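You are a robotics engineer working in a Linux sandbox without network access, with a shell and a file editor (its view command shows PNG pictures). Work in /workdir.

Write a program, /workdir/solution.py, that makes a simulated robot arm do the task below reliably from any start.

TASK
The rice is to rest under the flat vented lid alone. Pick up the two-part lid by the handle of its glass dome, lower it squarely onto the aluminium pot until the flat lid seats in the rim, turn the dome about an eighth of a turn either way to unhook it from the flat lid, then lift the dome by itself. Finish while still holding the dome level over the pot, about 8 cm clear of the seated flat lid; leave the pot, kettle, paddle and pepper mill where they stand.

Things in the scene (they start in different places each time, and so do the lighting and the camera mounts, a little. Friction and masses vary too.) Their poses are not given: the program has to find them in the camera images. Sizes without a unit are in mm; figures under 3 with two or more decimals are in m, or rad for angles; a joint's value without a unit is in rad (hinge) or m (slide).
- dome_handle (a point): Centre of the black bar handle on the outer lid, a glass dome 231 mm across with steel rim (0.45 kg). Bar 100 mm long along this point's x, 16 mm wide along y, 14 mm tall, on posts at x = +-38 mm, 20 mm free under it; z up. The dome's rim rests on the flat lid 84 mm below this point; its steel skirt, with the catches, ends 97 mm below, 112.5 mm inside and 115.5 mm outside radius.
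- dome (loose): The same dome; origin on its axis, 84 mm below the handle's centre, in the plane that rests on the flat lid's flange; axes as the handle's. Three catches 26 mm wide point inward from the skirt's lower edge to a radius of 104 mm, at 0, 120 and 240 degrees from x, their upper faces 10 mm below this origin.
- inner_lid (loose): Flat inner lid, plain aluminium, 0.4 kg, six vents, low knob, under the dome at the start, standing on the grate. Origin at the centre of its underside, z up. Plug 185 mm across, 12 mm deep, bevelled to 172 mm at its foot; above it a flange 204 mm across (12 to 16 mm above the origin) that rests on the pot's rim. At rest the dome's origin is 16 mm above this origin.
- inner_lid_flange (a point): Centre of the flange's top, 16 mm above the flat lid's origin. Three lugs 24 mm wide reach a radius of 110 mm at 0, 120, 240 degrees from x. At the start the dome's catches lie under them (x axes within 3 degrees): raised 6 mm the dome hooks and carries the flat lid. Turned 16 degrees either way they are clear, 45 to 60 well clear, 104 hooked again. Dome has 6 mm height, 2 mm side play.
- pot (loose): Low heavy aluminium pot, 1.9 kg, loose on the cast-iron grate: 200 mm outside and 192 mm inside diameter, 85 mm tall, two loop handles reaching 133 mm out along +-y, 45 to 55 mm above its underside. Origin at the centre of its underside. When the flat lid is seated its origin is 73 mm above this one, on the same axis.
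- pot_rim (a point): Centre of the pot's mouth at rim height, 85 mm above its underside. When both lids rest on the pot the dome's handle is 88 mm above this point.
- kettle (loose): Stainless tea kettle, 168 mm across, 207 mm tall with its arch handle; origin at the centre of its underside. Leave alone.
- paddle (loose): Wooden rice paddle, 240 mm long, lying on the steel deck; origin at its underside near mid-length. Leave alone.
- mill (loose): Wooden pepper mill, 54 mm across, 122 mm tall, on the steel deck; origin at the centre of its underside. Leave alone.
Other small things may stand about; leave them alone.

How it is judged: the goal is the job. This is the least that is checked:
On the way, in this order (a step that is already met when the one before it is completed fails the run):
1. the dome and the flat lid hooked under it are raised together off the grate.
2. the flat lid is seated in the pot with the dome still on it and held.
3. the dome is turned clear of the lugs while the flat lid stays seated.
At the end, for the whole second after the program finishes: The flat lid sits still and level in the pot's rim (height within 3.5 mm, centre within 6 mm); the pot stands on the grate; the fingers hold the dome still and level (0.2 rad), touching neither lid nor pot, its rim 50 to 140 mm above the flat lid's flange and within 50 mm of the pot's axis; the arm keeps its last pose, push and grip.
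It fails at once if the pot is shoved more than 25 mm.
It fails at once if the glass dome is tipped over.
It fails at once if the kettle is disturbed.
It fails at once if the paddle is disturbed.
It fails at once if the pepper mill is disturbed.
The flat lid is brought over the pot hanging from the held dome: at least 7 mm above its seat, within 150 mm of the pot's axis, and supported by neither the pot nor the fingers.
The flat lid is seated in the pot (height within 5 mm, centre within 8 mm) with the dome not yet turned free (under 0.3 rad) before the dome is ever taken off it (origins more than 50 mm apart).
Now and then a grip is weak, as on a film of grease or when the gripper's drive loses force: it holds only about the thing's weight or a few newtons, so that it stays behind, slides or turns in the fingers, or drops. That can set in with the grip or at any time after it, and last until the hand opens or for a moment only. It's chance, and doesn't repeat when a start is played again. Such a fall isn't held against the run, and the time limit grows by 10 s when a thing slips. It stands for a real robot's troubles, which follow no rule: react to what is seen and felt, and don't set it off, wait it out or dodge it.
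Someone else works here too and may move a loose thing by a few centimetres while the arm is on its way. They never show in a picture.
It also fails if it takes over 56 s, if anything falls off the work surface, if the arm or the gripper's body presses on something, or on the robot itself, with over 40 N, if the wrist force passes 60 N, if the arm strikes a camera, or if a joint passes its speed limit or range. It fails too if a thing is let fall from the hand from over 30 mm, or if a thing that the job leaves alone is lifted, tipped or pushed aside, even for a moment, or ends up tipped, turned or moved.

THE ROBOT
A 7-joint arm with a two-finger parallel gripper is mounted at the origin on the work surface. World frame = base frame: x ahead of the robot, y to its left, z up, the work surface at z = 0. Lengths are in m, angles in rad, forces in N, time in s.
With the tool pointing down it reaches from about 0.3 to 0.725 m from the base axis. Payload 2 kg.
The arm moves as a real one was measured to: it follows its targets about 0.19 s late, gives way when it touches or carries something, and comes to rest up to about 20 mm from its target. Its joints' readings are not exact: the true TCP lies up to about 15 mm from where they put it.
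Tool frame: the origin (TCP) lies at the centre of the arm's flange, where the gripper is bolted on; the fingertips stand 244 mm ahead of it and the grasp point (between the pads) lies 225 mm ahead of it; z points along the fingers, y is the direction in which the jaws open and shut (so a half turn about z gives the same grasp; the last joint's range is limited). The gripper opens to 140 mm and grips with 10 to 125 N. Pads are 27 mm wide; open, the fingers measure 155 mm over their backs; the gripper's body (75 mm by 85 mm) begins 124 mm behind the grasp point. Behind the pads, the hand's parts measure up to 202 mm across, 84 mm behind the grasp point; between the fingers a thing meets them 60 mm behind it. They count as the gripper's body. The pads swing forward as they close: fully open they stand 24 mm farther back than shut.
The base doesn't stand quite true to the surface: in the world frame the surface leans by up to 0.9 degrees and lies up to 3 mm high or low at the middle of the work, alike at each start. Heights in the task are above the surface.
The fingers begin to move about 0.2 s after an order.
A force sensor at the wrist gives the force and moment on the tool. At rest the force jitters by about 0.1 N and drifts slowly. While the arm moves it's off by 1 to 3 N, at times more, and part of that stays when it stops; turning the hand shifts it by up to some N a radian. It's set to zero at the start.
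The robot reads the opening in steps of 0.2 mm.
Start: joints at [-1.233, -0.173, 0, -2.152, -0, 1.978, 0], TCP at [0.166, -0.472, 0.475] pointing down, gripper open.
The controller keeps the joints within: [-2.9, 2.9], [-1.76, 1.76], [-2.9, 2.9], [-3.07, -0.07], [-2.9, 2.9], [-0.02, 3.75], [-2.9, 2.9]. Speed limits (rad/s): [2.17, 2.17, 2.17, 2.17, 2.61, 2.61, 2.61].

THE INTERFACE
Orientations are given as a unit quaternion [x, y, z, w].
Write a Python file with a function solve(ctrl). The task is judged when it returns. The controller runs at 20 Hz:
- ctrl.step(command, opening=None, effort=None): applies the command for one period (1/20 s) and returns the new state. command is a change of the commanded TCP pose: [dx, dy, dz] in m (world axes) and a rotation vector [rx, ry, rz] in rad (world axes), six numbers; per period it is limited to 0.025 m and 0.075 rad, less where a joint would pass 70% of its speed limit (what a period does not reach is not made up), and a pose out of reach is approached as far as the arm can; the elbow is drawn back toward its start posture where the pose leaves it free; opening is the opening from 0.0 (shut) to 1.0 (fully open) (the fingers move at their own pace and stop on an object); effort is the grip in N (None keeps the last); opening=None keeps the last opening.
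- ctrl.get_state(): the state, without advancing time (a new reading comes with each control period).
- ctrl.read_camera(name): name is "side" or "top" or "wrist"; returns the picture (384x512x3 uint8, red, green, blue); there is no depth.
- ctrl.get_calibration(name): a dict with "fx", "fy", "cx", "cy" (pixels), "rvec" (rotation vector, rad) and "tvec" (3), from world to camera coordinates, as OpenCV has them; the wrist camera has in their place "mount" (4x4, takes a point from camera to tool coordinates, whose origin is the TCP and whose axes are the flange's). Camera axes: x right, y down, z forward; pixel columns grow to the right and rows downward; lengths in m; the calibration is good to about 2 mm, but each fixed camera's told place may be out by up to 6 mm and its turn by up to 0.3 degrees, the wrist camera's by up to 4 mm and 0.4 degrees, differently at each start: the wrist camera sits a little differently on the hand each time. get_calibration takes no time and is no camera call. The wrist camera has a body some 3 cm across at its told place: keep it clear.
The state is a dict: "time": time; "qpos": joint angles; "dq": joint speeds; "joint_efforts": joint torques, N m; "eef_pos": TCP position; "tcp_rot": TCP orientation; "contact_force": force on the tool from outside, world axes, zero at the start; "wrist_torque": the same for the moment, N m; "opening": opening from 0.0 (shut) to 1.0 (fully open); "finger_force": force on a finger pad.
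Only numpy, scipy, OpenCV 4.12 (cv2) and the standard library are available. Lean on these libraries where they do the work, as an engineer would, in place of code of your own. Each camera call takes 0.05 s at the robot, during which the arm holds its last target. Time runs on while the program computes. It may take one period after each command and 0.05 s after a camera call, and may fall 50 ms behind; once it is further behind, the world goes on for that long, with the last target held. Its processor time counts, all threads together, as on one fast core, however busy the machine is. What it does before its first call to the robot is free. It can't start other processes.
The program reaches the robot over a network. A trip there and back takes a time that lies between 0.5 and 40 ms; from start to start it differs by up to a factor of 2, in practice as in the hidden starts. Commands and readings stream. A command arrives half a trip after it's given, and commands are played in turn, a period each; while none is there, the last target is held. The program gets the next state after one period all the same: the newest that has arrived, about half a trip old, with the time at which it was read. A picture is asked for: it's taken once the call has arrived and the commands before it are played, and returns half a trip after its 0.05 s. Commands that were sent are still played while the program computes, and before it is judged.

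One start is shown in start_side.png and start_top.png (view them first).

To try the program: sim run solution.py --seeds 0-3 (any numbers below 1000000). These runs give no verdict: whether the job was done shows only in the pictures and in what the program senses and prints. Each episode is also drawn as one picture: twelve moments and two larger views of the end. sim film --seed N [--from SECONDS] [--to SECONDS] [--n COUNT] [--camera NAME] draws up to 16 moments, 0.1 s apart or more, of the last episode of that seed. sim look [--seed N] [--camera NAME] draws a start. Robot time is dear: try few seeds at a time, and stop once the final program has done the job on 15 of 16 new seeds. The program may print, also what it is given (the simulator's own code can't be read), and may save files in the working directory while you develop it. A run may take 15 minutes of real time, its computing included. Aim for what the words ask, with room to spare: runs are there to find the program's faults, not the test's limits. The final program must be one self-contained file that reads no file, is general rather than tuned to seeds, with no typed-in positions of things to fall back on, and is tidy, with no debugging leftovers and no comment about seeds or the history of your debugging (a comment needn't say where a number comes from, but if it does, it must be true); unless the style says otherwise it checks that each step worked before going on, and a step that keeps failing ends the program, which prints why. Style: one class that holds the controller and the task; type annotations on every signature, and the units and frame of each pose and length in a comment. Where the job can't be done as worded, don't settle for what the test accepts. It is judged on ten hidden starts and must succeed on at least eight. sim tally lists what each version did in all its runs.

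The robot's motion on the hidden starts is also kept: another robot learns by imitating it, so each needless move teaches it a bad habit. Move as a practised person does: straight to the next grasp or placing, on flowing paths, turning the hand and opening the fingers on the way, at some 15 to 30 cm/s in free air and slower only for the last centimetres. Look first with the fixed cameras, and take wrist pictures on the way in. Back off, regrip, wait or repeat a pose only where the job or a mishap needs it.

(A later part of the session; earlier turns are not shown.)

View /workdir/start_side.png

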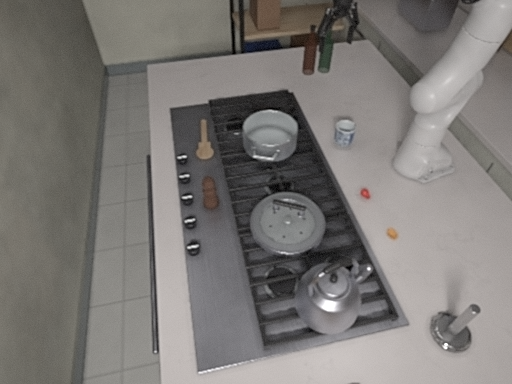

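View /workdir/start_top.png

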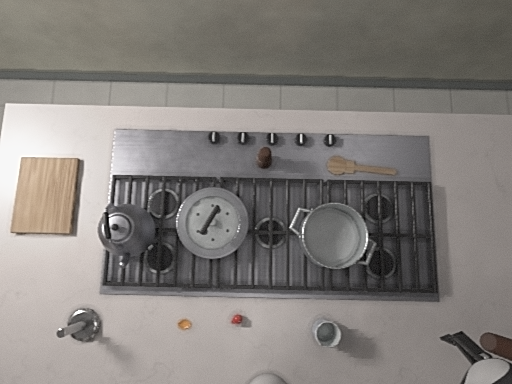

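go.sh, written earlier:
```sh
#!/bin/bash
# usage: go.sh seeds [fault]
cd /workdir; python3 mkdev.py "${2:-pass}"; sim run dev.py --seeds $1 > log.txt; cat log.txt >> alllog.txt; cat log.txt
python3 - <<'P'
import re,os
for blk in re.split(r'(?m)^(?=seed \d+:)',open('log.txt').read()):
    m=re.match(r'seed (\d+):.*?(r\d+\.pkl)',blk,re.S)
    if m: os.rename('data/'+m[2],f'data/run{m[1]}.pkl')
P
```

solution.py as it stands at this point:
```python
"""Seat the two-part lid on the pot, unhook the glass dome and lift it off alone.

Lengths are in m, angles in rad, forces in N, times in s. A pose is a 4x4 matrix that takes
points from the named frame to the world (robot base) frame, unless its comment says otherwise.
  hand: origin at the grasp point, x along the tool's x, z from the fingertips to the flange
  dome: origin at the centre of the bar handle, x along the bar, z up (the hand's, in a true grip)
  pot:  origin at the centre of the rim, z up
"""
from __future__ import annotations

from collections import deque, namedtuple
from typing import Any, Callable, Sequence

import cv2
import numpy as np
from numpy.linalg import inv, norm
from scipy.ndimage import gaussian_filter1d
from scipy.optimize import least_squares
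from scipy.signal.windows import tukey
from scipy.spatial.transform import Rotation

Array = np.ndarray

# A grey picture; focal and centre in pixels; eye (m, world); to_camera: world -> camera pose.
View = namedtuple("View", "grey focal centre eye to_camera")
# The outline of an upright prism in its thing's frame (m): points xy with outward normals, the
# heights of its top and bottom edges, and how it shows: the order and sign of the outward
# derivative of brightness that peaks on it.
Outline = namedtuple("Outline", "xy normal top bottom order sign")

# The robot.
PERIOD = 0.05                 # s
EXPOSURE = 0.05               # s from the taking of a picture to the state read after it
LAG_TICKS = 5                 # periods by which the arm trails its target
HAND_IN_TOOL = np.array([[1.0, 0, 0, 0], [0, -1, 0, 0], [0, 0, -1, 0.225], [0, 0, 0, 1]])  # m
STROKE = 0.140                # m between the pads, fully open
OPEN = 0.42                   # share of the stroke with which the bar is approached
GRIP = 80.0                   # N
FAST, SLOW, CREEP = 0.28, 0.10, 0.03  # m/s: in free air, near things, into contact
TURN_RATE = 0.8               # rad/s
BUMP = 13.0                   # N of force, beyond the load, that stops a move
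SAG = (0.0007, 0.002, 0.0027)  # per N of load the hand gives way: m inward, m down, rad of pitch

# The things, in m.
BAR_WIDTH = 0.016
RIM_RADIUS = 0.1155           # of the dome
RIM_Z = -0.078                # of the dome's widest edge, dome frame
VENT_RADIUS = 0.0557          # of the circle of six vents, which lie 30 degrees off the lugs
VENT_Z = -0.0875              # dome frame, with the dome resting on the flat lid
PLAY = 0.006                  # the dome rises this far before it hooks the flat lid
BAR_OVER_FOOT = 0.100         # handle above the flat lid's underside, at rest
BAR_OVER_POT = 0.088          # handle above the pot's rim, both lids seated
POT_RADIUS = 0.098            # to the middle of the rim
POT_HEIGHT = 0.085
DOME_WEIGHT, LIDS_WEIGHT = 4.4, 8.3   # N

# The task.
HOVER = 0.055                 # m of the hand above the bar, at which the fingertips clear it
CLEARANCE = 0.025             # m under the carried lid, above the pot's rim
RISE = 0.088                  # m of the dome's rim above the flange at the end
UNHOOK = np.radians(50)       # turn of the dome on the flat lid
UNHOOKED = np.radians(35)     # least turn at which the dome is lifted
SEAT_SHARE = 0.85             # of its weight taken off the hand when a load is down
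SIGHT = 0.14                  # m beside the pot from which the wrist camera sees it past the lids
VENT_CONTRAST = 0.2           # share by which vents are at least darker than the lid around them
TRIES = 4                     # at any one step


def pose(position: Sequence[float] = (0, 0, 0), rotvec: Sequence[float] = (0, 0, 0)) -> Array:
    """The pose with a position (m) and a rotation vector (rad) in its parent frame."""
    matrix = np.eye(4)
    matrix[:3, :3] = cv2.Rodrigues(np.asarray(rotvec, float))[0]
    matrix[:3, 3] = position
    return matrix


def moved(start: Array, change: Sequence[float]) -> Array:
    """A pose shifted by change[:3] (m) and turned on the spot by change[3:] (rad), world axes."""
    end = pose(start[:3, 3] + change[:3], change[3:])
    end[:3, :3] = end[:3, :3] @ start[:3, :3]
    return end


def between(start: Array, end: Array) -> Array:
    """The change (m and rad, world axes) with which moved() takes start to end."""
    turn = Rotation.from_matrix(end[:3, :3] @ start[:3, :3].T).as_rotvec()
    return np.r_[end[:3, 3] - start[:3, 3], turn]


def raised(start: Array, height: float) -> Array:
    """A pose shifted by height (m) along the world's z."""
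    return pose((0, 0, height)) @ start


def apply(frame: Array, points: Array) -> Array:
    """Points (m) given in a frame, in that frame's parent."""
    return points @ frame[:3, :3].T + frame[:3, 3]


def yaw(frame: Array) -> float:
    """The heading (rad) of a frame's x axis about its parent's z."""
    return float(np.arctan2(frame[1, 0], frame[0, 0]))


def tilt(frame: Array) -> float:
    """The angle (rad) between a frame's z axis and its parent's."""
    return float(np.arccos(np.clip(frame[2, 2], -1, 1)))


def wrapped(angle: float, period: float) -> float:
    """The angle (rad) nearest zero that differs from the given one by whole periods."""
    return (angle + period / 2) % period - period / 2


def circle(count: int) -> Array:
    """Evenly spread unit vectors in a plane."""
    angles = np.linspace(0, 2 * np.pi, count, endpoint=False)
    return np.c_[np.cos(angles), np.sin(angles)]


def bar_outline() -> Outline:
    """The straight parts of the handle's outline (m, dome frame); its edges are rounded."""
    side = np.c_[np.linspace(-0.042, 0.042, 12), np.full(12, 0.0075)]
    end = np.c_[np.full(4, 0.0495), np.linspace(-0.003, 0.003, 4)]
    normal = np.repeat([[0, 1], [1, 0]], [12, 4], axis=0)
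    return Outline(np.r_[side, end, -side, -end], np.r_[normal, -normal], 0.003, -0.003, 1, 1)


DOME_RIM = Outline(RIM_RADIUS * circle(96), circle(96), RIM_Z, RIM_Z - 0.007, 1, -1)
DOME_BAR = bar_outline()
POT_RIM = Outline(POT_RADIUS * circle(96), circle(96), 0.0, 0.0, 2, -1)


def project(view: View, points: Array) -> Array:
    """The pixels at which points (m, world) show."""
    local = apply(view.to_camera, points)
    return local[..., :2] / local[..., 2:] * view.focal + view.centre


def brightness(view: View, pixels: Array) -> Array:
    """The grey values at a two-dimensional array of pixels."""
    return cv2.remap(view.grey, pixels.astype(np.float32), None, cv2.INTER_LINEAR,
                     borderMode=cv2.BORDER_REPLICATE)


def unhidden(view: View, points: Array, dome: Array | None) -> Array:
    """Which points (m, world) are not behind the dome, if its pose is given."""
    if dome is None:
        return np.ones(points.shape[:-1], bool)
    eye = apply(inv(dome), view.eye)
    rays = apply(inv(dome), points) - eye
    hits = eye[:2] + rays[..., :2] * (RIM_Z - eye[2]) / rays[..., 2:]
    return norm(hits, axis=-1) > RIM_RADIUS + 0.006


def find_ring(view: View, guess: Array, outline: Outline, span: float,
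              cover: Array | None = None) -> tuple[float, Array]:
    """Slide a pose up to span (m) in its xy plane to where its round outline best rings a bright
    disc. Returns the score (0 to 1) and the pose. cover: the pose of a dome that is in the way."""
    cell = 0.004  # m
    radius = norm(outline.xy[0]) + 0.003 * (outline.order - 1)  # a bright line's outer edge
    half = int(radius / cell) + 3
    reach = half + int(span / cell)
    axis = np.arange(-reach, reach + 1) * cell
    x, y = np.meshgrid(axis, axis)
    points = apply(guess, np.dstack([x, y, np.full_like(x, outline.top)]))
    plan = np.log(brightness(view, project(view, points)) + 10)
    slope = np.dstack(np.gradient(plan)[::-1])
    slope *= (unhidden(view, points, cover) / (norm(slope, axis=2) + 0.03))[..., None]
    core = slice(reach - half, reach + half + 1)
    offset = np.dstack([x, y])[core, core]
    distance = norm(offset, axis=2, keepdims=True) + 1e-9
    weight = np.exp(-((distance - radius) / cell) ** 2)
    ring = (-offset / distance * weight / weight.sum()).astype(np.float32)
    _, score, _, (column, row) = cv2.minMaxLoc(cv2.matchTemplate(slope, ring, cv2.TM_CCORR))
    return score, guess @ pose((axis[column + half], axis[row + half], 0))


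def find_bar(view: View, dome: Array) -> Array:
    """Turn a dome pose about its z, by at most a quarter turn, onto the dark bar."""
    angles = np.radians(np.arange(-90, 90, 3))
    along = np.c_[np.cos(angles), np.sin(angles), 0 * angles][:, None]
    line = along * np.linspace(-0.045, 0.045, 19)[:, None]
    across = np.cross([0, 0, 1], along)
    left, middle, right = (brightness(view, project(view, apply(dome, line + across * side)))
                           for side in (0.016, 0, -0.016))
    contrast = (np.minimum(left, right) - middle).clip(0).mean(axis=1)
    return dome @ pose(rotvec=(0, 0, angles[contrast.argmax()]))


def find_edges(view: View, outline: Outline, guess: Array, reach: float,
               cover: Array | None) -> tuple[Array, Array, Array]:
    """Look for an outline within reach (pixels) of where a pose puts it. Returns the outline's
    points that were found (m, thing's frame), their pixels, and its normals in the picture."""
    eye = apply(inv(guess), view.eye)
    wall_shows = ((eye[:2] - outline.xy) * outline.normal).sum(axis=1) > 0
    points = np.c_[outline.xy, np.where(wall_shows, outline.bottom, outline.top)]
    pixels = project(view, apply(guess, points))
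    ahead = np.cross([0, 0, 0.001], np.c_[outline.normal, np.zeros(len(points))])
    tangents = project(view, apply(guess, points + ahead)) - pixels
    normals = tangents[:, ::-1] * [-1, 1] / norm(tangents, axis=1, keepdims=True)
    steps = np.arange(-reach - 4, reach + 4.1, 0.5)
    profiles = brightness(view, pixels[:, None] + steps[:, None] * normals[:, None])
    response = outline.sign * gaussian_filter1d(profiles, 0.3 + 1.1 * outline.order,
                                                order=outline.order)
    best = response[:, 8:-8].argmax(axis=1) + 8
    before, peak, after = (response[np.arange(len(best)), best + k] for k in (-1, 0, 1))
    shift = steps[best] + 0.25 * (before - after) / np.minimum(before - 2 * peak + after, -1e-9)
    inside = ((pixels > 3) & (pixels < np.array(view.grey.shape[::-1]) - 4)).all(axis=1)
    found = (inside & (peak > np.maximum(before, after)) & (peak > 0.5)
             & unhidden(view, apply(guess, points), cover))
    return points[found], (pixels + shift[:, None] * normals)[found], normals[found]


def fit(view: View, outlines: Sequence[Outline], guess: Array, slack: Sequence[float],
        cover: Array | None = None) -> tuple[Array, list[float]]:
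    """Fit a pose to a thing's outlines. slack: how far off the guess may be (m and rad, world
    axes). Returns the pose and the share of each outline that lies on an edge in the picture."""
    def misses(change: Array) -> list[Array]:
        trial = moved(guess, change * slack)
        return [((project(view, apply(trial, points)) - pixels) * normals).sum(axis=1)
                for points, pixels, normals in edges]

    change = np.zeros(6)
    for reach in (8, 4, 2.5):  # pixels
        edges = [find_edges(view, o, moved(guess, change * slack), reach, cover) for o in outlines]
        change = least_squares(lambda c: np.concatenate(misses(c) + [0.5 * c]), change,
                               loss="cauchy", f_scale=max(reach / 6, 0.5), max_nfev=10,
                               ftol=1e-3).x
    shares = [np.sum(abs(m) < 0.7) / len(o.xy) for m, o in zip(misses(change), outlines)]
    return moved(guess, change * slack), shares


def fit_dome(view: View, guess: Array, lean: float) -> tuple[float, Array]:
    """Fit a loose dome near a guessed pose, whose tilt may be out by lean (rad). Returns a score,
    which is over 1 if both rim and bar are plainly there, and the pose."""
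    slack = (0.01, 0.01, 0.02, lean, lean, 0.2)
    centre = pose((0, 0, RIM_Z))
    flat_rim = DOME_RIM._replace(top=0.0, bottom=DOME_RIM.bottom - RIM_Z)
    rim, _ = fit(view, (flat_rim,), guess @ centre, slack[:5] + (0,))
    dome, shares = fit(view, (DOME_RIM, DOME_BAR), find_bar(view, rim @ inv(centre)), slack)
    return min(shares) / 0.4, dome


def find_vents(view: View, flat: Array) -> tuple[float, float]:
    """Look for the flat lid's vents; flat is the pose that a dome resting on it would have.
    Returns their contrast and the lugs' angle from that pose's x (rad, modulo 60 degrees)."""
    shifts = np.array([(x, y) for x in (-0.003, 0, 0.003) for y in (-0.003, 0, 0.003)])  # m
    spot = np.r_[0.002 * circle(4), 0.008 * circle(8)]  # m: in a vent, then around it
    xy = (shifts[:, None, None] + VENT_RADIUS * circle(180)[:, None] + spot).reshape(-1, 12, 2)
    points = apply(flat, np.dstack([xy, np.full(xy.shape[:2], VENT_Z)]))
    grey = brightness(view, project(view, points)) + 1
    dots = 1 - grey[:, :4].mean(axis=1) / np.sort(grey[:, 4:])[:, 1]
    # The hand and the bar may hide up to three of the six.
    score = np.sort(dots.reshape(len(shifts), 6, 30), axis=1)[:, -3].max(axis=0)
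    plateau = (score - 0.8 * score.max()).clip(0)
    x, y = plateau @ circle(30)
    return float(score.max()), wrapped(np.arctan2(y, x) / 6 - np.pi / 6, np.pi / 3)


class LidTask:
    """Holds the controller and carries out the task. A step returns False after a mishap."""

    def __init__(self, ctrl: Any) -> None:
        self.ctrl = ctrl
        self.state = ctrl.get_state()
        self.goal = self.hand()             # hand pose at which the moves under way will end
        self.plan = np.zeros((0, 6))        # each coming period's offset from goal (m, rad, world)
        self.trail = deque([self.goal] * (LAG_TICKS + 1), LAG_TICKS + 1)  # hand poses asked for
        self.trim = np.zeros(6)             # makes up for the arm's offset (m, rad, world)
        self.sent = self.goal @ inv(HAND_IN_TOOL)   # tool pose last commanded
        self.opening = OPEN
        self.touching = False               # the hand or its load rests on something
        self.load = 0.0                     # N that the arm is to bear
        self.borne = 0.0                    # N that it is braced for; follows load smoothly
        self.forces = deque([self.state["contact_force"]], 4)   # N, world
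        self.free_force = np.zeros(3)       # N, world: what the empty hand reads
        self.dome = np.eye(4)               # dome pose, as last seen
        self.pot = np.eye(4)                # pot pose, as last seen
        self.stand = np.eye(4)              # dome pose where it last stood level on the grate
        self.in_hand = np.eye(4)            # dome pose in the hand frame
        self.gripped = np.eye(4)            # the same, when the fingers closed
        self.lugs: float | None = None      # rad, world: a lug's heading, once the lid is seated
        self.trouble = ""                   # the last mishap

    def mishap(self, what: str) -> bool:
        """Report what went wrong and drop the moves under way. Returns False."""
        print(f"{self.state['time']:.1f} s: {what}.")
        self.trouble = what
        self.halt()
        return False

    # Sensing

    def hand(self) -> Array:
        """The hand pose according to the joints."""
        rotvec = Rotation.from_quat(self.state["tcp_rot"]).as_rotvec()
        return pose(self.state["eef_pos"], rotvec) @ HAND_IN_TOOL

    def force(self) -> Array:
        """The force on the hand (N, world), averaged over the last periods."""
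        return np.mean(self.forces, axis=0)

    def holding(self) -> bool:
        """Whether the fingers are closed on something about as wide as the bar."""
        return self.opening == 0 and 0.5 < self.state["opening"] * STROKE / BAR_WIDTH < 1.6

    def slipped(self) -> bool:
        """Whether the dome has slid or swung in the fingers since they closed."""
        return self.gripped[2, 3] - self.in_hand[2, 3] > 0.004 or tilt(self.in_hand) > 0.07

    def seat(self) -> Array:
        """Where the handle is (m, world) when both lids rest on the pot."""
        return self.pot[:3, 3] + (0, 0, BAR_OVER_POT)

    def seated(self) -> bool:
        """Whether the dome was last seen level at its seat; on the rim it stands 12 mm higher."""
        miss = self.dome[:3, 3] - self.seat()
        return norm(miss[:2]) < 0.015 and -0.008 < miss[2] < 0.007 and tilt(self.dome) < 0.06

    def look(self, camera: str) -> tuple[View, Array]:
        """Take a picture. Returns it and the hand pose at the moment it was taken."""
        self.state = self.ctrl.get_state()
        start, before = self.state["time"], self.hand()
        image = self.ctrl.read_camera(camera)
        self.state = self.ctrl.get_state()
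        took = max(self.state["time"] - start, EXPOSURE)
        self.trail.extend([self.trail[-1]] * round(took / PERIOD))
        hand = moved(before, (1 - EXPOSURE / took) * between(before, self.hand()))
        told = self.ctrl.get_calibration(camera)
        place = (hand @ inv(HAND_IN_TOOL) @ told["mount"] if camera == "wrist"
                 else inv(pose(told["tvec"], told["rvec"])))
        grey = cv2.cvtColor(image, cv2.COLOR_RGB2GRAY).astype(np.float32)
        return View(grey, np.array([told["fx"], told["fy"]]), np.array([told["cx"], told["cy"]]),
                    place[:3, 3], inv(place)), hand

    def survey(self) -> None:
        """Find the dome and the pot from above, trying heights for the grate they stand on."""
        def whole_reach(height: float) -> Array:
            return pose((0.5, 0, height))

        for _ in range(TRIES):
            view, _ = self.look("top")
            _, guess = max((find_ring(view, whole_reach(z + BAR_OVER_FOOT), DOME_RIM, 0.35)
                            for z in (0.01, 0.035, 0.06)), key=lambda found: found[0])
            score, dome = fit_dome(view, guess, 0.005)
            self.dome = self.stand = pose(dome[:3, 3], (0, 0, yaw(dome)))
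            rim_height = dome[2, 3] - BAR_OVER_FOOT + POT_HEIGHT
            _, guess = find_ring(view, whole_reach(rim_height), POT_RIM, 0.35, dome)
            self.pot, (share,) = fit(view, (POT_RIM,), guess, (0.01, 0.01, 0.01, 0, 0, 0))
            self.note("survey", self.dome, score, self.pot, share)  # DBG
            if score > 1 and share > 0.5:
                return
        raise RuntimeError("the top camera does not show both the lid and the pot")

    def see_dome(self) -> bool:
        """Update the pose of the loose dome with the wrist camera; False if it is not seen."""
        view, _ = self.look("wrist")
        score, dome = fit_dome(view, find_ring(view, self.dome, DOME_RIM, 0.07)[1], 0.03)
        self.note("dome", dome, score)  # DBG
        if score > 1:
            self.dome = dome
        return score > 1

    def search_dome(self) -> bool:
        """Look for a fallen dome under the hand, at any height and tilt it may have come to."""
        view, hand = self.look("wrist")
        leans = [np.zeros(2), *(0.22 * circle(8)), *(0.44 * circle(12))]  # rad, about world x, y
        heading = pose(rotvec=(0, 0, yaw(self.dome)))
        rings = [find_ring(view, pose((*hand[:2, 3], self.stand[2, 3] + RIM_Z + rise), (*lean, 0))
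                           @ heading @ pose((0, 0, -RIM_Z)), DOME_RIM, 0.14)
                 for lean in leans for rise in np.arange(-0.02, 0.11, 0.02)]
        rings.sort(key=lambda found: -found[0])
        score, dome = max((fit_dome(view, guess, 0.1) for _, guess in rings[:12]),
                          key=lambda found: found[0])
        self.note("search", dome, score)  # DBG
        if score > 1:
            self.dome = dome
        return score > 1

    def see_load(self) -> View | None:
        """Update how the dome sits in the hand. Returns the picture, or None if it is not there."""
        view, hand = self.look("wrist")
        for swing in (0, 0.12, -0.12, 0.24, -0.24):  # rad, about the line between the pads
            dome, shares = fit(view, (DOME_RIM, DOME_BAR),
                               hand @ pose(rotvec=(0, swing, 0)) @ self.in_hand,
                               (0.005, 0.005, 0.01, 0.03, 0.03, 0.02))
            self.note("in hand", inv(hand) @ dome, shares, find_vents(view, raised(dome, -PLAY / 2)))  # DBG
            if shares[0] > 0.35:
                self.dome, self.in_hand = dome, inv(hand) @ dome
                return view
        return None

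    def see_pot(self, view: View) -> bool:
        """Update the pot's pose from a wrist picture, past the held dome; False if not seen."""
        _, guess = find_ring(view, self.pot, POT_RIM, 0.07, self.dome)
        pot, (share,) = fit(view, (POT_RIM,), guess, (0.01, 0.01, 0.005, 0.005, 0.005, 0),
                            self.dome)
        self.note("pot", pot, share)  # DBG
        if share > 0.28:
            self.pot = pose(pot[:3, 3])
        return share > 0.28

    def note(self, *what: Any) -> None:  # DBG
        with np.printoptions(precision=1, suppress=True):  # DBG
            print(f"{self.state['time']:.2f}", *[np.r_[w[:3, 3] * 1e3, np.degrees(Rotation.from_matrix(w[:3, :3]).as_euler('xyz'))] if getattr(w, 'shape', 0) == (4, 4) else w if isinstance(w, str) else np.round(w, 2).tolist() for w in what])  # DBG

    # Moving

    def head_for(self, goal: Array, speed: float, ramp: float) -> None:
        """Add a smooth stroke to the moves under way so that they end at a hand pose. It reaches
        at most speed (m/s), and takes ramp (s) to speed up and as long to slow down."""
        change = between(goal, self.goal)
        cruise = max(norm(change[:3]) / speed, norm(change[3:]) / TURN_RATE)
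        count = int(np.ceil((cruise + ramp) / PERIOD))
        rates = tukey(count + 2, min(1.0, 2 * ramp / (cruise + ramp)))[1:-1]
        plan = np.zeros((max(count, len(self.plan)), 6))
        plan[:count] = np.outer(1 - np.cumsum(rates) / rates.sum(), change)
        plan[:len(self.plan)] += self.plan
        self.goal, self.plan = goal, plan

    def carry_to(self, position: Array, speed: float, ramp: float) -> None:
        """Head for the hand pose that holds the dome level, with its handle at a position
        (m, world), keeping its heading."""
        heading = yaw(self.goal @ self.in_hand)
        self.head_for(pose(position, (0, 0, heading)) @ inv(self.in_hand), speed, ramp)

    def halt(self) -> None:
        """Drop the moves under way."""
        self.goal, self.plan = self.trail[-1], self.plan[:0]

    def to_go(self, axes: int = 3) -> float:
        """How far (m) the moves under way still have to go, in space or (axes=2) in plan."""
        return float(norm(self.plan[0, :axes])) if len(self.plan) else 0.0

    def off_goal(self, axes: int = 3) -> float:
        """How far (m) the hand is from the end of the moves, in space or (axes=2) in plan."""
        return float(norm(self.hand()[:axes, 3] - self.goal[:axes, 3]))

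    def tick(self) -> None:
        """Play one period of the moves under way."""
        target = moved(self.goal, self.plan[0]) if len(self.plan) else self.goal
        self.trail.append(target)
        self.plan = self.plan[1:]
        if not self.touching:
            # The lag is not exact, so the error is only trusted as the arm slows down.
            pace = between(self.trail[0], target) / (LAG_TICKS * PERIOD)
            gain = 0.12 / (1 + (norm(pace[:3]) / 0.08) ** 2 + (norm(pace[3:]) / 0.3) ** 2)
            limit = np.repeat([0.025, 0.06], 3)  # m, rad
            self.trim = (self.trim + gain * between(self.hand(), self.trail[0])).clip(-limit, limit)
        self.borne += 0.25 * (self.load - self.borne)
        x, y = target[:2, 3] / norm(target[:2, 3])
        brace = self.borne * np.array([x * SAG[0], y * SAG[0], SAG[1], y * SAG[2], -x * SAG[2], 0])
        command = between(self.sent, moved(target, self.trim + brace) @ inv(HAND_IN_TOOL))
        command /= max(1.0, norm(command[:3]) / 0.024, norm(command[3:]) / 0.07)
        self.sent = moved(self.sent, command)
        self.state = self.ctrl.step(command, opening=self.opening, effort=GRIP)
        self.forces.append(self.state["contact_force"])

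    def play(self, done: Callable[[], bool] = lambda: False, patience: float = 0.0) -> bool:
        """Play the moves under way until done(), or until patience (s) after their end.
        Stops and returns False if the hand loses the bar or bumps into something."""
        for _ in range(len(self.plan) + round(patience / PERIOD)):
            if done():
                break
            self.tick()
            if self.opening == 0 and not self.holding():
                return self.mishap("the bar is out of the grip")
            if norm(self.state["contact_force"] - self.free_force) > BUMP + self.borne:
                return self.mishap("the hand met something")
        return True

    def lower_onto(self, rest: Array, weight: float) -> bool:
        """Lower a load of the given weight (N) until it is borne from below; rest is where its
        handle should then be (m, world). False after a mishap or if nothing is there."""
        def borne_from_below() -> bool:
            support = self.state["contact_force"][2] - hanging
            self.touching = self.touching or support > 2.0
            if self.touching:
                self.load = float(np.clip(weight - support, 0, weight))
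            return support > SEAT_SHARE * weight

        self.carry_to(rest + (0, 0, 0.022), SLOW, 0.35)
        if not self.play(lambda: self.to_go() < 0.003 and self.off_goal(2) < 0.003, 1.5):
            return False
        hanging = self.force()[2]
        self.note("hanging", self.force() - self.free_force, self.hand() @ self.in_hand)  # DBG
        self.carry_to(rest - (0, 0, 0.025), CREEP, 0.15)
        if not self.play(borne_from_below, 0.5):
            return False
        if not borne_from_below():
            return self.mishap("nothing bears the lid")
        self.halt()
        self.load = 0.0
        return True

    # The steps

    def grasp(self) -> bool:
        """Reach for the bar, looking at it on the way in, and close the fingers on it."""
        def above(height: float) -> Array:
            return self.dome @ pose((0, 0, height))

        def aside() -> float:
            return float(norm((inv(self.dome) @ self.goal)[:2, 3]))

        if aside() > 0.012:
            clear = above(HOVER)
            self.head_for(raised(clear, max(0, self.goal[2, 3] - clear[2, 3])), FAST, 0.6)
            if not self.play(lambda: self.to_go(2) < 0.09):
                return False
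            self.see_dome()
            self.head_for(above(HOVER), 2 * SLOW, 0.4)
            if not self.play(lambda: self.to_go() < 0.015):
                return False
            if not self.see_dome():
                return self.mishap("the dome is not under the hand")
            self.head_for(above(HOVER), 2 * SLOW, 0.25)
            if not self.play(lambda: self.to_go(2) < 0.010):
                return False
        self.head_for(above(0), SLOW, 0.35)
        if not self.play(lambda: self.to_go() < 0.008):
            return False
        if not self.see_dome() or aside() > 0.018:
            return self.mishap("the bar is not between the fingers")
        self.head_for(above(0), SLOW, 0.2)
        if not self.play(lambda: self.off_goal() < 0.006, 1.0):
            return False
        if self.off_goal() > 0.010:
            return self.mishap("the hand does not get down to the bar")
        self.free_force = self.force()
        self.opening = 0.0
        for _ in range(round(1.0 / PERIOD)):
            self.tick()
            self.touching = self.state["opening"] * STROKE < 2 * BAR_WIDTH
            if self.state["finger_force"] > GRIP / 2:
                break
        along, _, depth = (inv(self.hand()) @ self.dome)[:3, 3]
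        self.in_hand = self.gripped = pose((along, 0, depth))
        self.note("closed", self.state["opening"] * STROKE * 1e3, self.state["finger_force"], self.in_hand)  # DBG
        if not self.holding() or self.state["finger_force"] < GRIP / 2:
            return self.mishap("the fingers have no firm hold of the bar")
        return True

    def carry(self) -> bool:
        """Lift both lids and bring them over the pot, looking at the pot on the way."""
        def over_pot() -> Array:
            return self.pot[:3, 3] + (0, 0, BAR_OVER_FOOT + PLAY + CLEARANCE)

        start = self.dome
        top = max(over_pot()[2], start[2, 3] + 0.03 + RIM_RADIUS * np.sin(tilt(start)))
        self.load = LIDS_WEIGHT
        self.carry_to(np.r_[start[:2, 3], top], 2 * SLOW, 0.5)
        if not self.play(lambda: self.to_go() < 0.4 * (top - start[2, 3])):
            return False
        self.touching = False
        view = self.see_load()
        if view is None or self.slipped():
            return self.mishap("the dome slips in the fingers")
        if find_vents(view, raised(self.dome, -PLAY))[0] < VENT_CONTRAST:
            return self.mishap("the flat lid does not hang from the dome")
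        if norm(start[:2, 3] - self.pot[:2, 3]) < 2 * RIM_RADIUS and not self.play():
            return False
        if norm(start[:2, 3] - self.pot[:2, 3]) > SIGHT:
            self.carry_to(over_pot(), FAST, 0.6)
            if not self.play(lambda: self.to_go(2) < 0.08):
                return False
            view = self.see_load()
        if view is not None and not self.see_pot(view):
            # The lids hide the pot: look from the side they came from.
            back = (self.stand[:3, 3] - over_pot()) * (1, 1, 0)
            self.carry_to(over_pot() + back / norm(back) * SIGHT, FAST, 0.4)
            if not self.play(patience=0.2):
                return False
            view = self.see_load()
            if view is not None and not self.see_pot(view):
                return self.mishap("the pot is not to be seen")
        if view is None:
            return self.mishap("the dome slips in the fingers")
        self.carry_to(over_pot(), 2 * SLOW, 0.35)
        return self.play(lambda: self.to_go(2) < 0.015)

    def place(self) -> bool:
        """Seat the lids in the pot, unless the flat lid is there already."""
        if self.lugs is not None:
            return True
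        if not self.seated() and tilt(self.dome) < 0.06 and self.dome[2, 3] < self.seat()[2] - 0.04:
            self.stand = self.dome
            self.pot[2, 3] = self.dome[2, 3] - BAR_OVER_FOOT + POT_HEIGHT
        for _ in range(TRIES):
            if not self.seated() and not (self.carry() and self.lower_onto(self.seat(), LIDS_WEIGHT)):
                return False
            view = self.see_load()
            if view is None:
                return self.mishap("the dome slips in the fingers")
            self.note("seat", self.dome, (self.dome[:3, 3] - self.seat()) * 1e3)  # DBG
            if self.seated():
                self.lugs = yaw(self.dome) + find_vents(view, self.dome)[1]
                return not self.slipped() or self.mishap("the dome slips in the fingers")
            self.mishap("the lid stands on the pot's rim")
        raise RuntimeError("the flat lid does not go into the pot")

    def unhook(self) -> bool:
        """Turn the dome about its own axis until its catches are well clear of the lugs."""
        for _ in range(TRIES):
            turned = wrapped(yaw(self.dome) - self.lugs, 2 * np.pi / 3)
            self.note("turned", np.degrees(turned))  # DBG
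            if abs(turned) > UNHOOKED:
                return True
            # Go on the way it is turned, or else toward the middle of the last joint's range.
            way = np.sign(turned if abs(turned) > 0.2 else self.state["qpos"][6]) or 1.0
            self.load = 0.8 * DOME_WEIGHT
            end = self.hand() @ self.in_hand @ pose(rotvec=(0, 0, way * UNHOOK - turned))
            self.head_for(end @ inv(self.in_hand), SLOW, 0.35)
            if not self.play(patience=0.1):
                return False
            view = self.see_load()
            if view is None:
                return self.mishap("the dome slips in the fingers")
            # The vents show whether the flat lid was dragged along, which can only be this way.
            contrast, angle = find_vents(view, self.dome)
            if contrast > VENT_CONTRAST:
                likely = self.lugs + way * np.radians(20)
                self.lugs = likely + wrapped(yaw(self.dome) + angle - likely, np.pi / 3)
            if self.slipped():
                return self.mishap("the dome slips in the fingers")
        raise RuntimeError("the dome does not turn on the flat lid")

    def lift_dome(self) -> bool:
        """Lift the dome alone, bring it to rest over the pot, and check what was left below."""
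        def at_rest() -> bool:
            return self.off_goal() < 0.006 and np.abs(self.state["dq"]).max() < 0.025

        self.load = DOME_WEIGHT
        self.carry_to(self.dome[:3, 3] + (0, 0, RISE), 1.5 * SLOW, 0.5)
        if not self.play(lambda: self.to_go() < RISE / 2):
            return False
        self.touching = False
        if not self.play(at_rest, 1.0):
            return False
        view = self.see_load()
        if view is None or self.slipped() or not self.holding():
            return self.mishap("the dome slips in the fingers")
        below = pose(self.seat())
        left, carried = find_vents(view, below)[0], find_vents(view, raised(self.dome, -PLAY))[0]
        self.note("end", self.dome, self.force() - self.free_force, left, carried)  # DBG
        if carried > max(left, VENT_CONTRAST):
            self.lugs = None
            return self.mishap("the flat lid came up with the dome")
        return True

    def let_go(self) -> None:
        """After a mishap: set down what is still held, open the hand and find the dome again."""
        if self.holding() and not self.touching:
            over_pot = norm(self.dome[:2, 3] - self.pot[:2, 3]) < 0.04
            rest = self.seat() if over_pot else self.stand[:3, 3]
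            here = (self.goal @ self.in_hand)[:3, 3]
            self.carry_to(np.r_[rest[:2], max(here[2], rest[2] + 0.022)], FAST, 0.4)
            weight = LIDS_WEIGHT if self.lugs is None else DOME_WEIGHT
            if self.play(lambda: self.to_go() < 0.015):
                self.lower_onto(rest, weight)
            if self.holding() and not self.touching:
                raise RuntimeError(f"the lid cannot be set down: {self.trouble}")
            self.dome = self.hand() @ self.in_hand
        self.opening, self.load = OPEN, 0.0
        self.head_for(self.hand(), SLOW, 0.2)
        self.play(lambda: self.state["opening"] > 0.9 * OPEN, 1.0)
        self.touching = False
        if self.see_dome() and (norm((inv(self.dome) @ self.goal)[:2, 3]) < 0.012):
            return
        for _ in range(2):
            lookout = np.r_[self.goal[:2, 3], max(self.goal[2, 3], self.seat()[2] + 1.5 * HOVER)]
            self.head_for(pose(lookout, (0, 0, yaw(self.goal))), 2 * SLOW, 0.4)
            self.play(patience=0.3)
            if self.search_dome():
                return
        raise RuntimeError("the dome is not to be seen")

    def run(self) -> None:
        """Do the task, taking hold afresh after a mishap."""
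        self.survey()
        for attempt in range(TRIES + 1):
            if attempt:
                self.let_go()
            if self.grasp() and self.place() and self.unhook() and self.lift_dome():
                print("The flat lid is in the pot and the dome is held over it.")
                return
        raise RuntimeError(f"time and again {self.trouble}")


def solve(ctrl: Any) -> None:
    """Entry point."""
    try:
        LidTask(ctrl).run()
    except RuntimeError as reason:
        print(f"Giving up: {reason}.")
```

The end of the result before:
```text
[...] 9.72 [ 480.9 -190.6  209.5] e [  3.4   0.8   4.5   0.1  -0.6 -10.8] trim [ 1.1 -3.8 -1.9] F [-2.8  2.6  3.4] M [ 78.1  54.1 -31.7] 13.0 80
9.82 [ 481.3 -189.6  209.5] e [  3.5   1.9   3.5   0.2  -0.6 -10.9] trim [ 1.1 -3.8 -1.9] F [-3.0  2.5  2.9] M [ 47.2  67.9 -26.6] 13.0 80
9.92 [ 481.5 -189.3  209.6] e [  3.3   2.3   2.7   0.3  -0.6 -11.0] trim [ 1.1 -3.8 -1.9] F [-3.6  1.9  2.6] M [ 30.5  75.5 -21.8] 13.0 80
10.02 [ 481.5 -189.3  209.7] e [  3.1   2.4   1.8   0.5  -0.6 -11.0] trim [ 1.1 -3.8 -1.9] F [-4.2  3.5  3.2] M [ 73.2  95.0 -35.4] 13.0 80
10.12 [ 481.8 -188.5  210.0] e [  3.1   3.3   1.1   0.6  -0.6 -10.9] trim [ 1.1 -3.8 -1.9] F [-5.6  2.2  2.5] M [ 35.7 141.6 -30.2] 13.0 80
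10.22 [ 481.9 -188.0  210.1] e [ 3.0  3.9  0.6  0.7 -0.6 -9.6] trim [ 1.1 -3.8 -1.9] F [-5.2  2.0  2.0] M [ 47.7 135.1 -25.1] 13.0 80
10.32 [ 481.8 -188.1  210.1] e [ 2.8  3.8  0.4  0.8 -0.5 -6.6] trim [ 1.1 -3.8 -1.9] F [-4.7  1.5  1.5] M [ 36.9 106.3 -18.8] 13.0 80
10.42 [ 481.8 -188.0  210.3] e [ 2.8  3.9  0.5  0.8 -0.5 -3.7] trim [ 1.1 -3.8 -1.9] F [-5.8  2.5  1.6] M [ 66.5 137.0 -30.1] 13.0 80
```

```bash
cd /workdir; cat > ed.py <<'E'
def edit(pairs,f='solution.py'):
    s=open(f).read()
    for a,b in pairs:
        assert s.count(a)==1,(s.count(a),a)
        s=s.replace(a,b)
    open(f,'w').write(s)
E
python3 - <<'E'
from ed import edit
edit([
("""        self.forces = deque([self.state["contact_force"]], 4)   # N, world
        self.free_force = np.zeros(3)       # N, world: what the empty hand reads
""","""        self.floating = False               # the hand yields until it bears only load
        self.readings = deque([np.zeros(6)], 4)  # the last forces and moments (N, N m, world)
        self.tare = np.zeros(6)             # what the empty hand reads
"""),
('''    def force(self) -> Array:
        """The force on the hand (N, world), averaged over the last periods."""
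        return np.mean(self.forces, axis=0)
''','''    def felt(self, periods: int = 1) -> Array:
        """The force and moment on the hand (N, N m, world), averaged over the last periods."""
        return np.mean(list(self.readings)[-periods:], axis=0) - self.tare
'''),
("""        if not self.touching:
            # The lag is not exact, so the error is only trusted as the arm slows down.
            pace = between(self.trail[0], target) / (LAG_TICKS * PERIOD)
            gain = 0.12 / (1 + (norm(pace[:3]) / 0.08) ** 2 + (norm(pace[3:]) / 0.3) ** 2)
            limit = np.repeat([0.025, 0.06], 3)  # m, rad
            self.trim = (self.trim + gain * between(self.hand(), self.trail[0])).clip(-limit, limit)
""","""        error = np.zeros(6)
        if self.floating:
            # The moment tells of a sideways push more truly than the force does.
            _, _, up, about_x, about_y, _ = self.felt(2)
            push = np.array([-about_y / LEVER, about_x / LEVER, up + self.load])
            self.trim[:3] += 0.12 * push * GIVE
        elif not self.touching:
            # The lag is not exact, so the error is only trusted as the arm slows down.
            pace = between(self.trail[0], target) / (LAG_TICKS * PERIOD)
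            doubt = (norm(pace[:2]) / 0.08) ** 2 + (norm(pace[3:]) / 0.3) ** 2
            doubt += (pace[2] / np.array([0.2, 0.2, 0.03, 0.08, 0.08, 0.08])) ** 2
            error = between(self.hand(), self.trail[0]) / (1 + doubt)
            self.trim += np.repeat([0.11, 0.06], 3) * error
        limit = np.repeat([0.03, 0.06], 3)  # m, rad
        self.trim = self.trim.clip(-limit, limit)
"""),
("""        command = between(self.sent, moved(target, self.trim + brace) @ inv(HAND_IN_TOOL))
""","""        target = moved(target, self.trim + brace + np.repeat([0.5, 0.0], 3) * error)
        command = between(self.sent, target @ inv(HAND_IN_TOOL))
"""),
("""self.forces.append(self.state["contact_force"])""","""self.readings.append(np.r_[self.state["contact_force"], self.state["wrist_torque"]])"""),
("""norm(self.state["contact_force"] - self.free_force) > BUMP""","""norm(self.felt()[:3]) > BUMP"""),
("""support = self.state["contact_force"][2] - hanging""","support = self.felt()[2] - hanging"),
("hanging = self.force()[2]","hanging = self.felt(4)[2]"),
('"hanging", self.force() - self.free_force','"hanging", self.felt(4)'),
('self.force() - self.free_force, left','self.felt(4), left'),
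("self.free_force = self.force()","self.tare = self.tare + self.felt(4)"),
("self.off_goal(2) < 0.003, 1.5","self.off_goal(2) < 0.004, 1.5"),
("""        self.halt()
        self.load = 0.0
        return True
""","""        self.halt()
        self.load = 0.0
        return self.play(lambda: self.speed < 0.005, 0.5)
"""),
("""        self.state = self.ctrl.step(command, opening=self.opening, effort=GRIP)
""","""        start, before = self.state["time"], self.hand()[:3, 3]
        self.state = self.ctrl.step(command, opening=self.opening, effort=GRIP)
        if self.state["time"] > start:
            self.speed = norm(self.hand()[:3, 3] - before) / (self.state["time"] - start)
"""),
("        self.opening = OPEN\n","        self.speed = 0.0                    # m/s of the hand\n        self.opening = OPEN\n"),
("""self.off_goal() < 0.006 and np.abs(self.state["dq"]).max() < 0.025""","self.to_go() < 0.001 and self.off_goal() < 0.010 and self.speed < 0.008"),
("SAG = (","""LEVER = 0.31                  # m from the wrist's force sensor to the held dome's rim
GIVE = np.array([0.003, 0.003, 0.002])   # m per N that the hand yields along x, y and z
SAG = ("""),
("VENT_CONTRAST = 0.2 ","VENT_CONTRAST = 0.15"),
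("""    shifts = np.array([(x, y) for x in (-0.003, 0, 0.003) for y in (-0.003, 0, 0.003)])  # m
""","""    shifts = 0.0025 * (np.indices((5, 5)).reshape(2, -1).T - 2)  # m
"""),
("""            self.load = 0.8 * DOME_WEIGHT
            end = self.hand() @ self.in_hand @ pose(rotvec=(0, 0, way * UNHOOK - turned))
            self.head_for(end @ inv(self.in_hand), SLOW, 0.35)
            if not self.play(patience=0.1):
                return False
            view""","""            # Bearing most of the dome's weight keeps it from dragging the flat lid along.
            self.load, self.floating = 0.8 * DOME_WEIGHT, True
            self.head_for(self.hand(), SLOW, 0.1)
            end = self.goal @ self.in_hand @ pose(rotvec=(0, 0, way * UNHOOK - turned))
            self.head_for(end @ inv(self.in_hand), SLOW, 0.45)
            went = self.play(patience=0.05)
            self.floating = False
            if not went:
                return False
            view"""),
("""        self.load = DOME_WEIGHT
        self.carry_to(self.dome[:3, 3] + (0, 0, RISE)""","""        below = self.dome
        self.load = DOME_WEIGHT
        self.carry_to(below[:3, 3] + (0, 0, RISE)"""),
("        below = pose(self.seat())\n",""),
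("""            self.pot = pose(pot[:3, 3])
""","""            # The pot stands on the same grate as the lid did: a second measure of its height.
            by_grate = self.stand[2, 3] - BAR_OVER_FOOT + POT_HEIGHT
            self.pot = pose((*pot[:2, 3], (pot[2, 3] + by_grate) / 2))
"""),
])
E
cat > summ.py <<'E'
E
./go.sh 1,4,5 | grep -v survey
```

```text
seed 1: ran (13.98 s, 0.07 s of it while the program computed)
  peaks (forces smoothed over 0.04 s; joint_speed as a share of its limit): {'wrist_N': 10.53, 'joint_speed': 0.31}
  printed:
    2.92 dome [524.5 194.7 136.6  -0.9  -1.1  -8.3] 1.9
    3.46 dome [524.8 195.2 137.9  -0.5  -0.8  -8.7] 1.88
    4.19 dome [522.9 198.1 137.8  -0.5  -1.4  -8.2] 1.54
    4.94 closed 13.0 79.06 [-2.4  0.   2.7  0.   0.   0. ]
    5.62 in hand [-3.8 -3.   3.2 -0.4 -2.   0.2] [0.65, 0.47] [0.32, 0.01]
    7.06 in hand [-3.5 -3.1  1.6 -0.  -2.   0. ] [0.61, 0.56] [0.33, 0.0]
    7.06 pot [ 498.2 -191.6  126.4   -1.9   -1.2    0. ] 0.46
    8.06 hanging [0.04, -0.21, -8.88, -0.2, -0.21, 0.0] [ 494.3 -191.3  235.2   -0.     0.    -9.1]
    9.45 in hand [-3.6 -2.8  3.2 -0.4 -2.3  0.2] [0.66, 0.53] [0.31, 0.01]
    9.45 seat [ 501.9 -193.   214.1   -0.8   -0.3   -8.1] [3.62, -1.41, 1.48]
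    9.45 turned 0.03
    11.13 in hand [-1.7 -2.9  4.6 -0.2 -1.1  0.1] [0.7, 0.62] [0.31, -0.25]
    11.13 turned -46.07
    12.67 in hand [-1.5 -2.9  3.7  0.1 -1.1  0.1] [0.58, 0.69] [0.01, -0.22]
    12.67 end [ 500.2 -198.6  305.5    0.4   -0.8  -57. ] [-0.46, -1.42, -4.52, -0.06, 0.02, -0.02] 0.3 0.0
    The flat lid is in the pot and the dome is held over it.
    r1799224413562084179.pkl
seed 4: ran (12.92 s, 0.07 s of it while the program computed)
  peaks (forces smoothed over 0.04 s; joint_speed as a share of its limit): {'wrist_N': 9.68, 'joint_speed': 0.29}
  printed:
    1.84 dome [ 526.8 -195.1  133.    -0.9   -0.5  -23.8] 1.74
    2.38 dome [ 525.  -196.1  134.7   -1.    -0.5  -23.9] 1.98
    3.12 dome [ 525.9 -193.3  135.2   -0.9   -0.6  -23.8] 1.54
    3.83 closed 13.22 79.2 [-2.1  0.   0.6  0.   0.   0. ]
    4.52 in hand [-1.5 -0.2  0.7 -0.  -0.5 -0.2] [0.66, 0.53] [0.33, 0.0]
    5.97 in hand [-0.5 -0.3 -0.5  0.3 -0.4 -0.2] [0.61, 0.59] [0.33, 0.01]
    5.97 pot [565.8 168.5 118.6   0.1  -0.   -0. ] 0.56
    6.92 hanging [-0.36, 0.77, -8.41, 0.11, -0.17, -0.0] [565.  171.1 232.2   0.2   0.5 -23.9]
    8.37 in hand [-1.2 -0.3  0.3  0.7 -1.1 -0.1] [0.56, 0.56] [0.29, 0.0]
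    8.37 seat [568.7 168.9 208.3   0.1  -0.8 -23.9] [2.87, 0.41, 0.95]
    8.37 turned -0.05
    10.06 in hand [-1.1 -0.2 -0.2  0.2 -0.9  0. ] [0.75, 0.59] [0.34, 0.25]
    10.06 turned 45.93
    11.60 in hand [-1.2 -0.2 -0.   0.2 -1.   0.2] [0.65, 0.62] [0.02, -0.38]
    11.60 end [567.3 172.1 302.   -1.1  -0.6  25.4] [0.21, 0.51, -4.2, 0.08, -0.07, 0.02] 0.34 0.04
    The flat lid is in the pot and the dome is held over it.
    r1799224413910340968.pkl
seed 5: ran (17.17 s, 0.7 s of it while the program computed)
  peaks (forces smoothed over 0.04 s; joint_speed as a share of its limit): {'wrist_N': 10.34, 'joint_speed': 0.33}
  printed:
    2.93 dome [552.3 191.6 134.8  -0.8  -1.2 -32.9] 1.85
    3.48 dome [549.5 190.6 134.1   0.1  -1.6 -27.5] 0.7
    3.5 s: the dome is not under the hand.
    3.57 dome [547.7 187.6 135.5   1.9  -0.9 -33.1] 1.48
    4.61 search [551.2 189.9 135.5   0.1  -1.  -33.1] 1.72
    5.34 dome [548.9 186.4 135.7   2.3  -0.9 -33.8] 1.41
    5.99 dome [549.9 189.7 134.    1.1  -1.  -30.4] 1.17
    6.73 dome [549.2 192.8 137.2   0.1  -1.  -33. ] 1.69
    7.43 closed 13.0 79.33 [2.9 0.  0.6 0.  0.  0. ]
    8.12 in hand [ 2.7  0.8  0.5 -0.1 -0.8 -0.3] [0.62, 0.69] [0.35, -0.0]
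    9.62 in hand [ 2.7  0.6 -0.7  0.4 -0.5 -0.3] [0.6, 0.53] [0.32, 0.0]
    9.62 pot [ 469.7 -184.4  133.3    1.5   -0.    -0. ] 0.4
    10.32 hanging [-0.43, -1.35, -7.78, -0.39, 0.05, -0.01] [ 466.8 -183.7  252.8    0.6   -0.2  -34.3]
    12.07 in hand [ 2.4  0.8  1.2  0.2 -0.9 -0.3] [0.66, 0.69] [0.32, -0.01]
    12.07 seat [ 469.7 -186.2  210.7   -0.7   -0.9  -33.3] [0.01, -1.76, -5.01]
    12.07 turned 0.24
    13.77 in hand [ 2.8  0.9 -0.6  0.2 -0.6 -0.2] [0.57, 0.56] [0.34, 0.21]
    13.77 turned 48.26
    15.86 in hand [ 2.8  0.9 -0.7  0.2 -0.4 -0.2] [0.56, 0.53] [0.02, -0.38]
    15.86 end [ 463.7 -187.5  301.7   -0.3    0.1   16.6] [-0.19, -0.85, -3.88, -0.09, -0.02, 0.05] 0.34 0.02
    The flat lid is in the pot and the dome is held over it.
    r1799224418905542221.pkl
seed 1 drawn, picture: /workdir/pics/film_22_1.png
seed 4 drawn, picture: /workdir/pics/film_22_4.png
seed 5 drawn, picture: /workdir/pics/film_22_5.png
3 run
```

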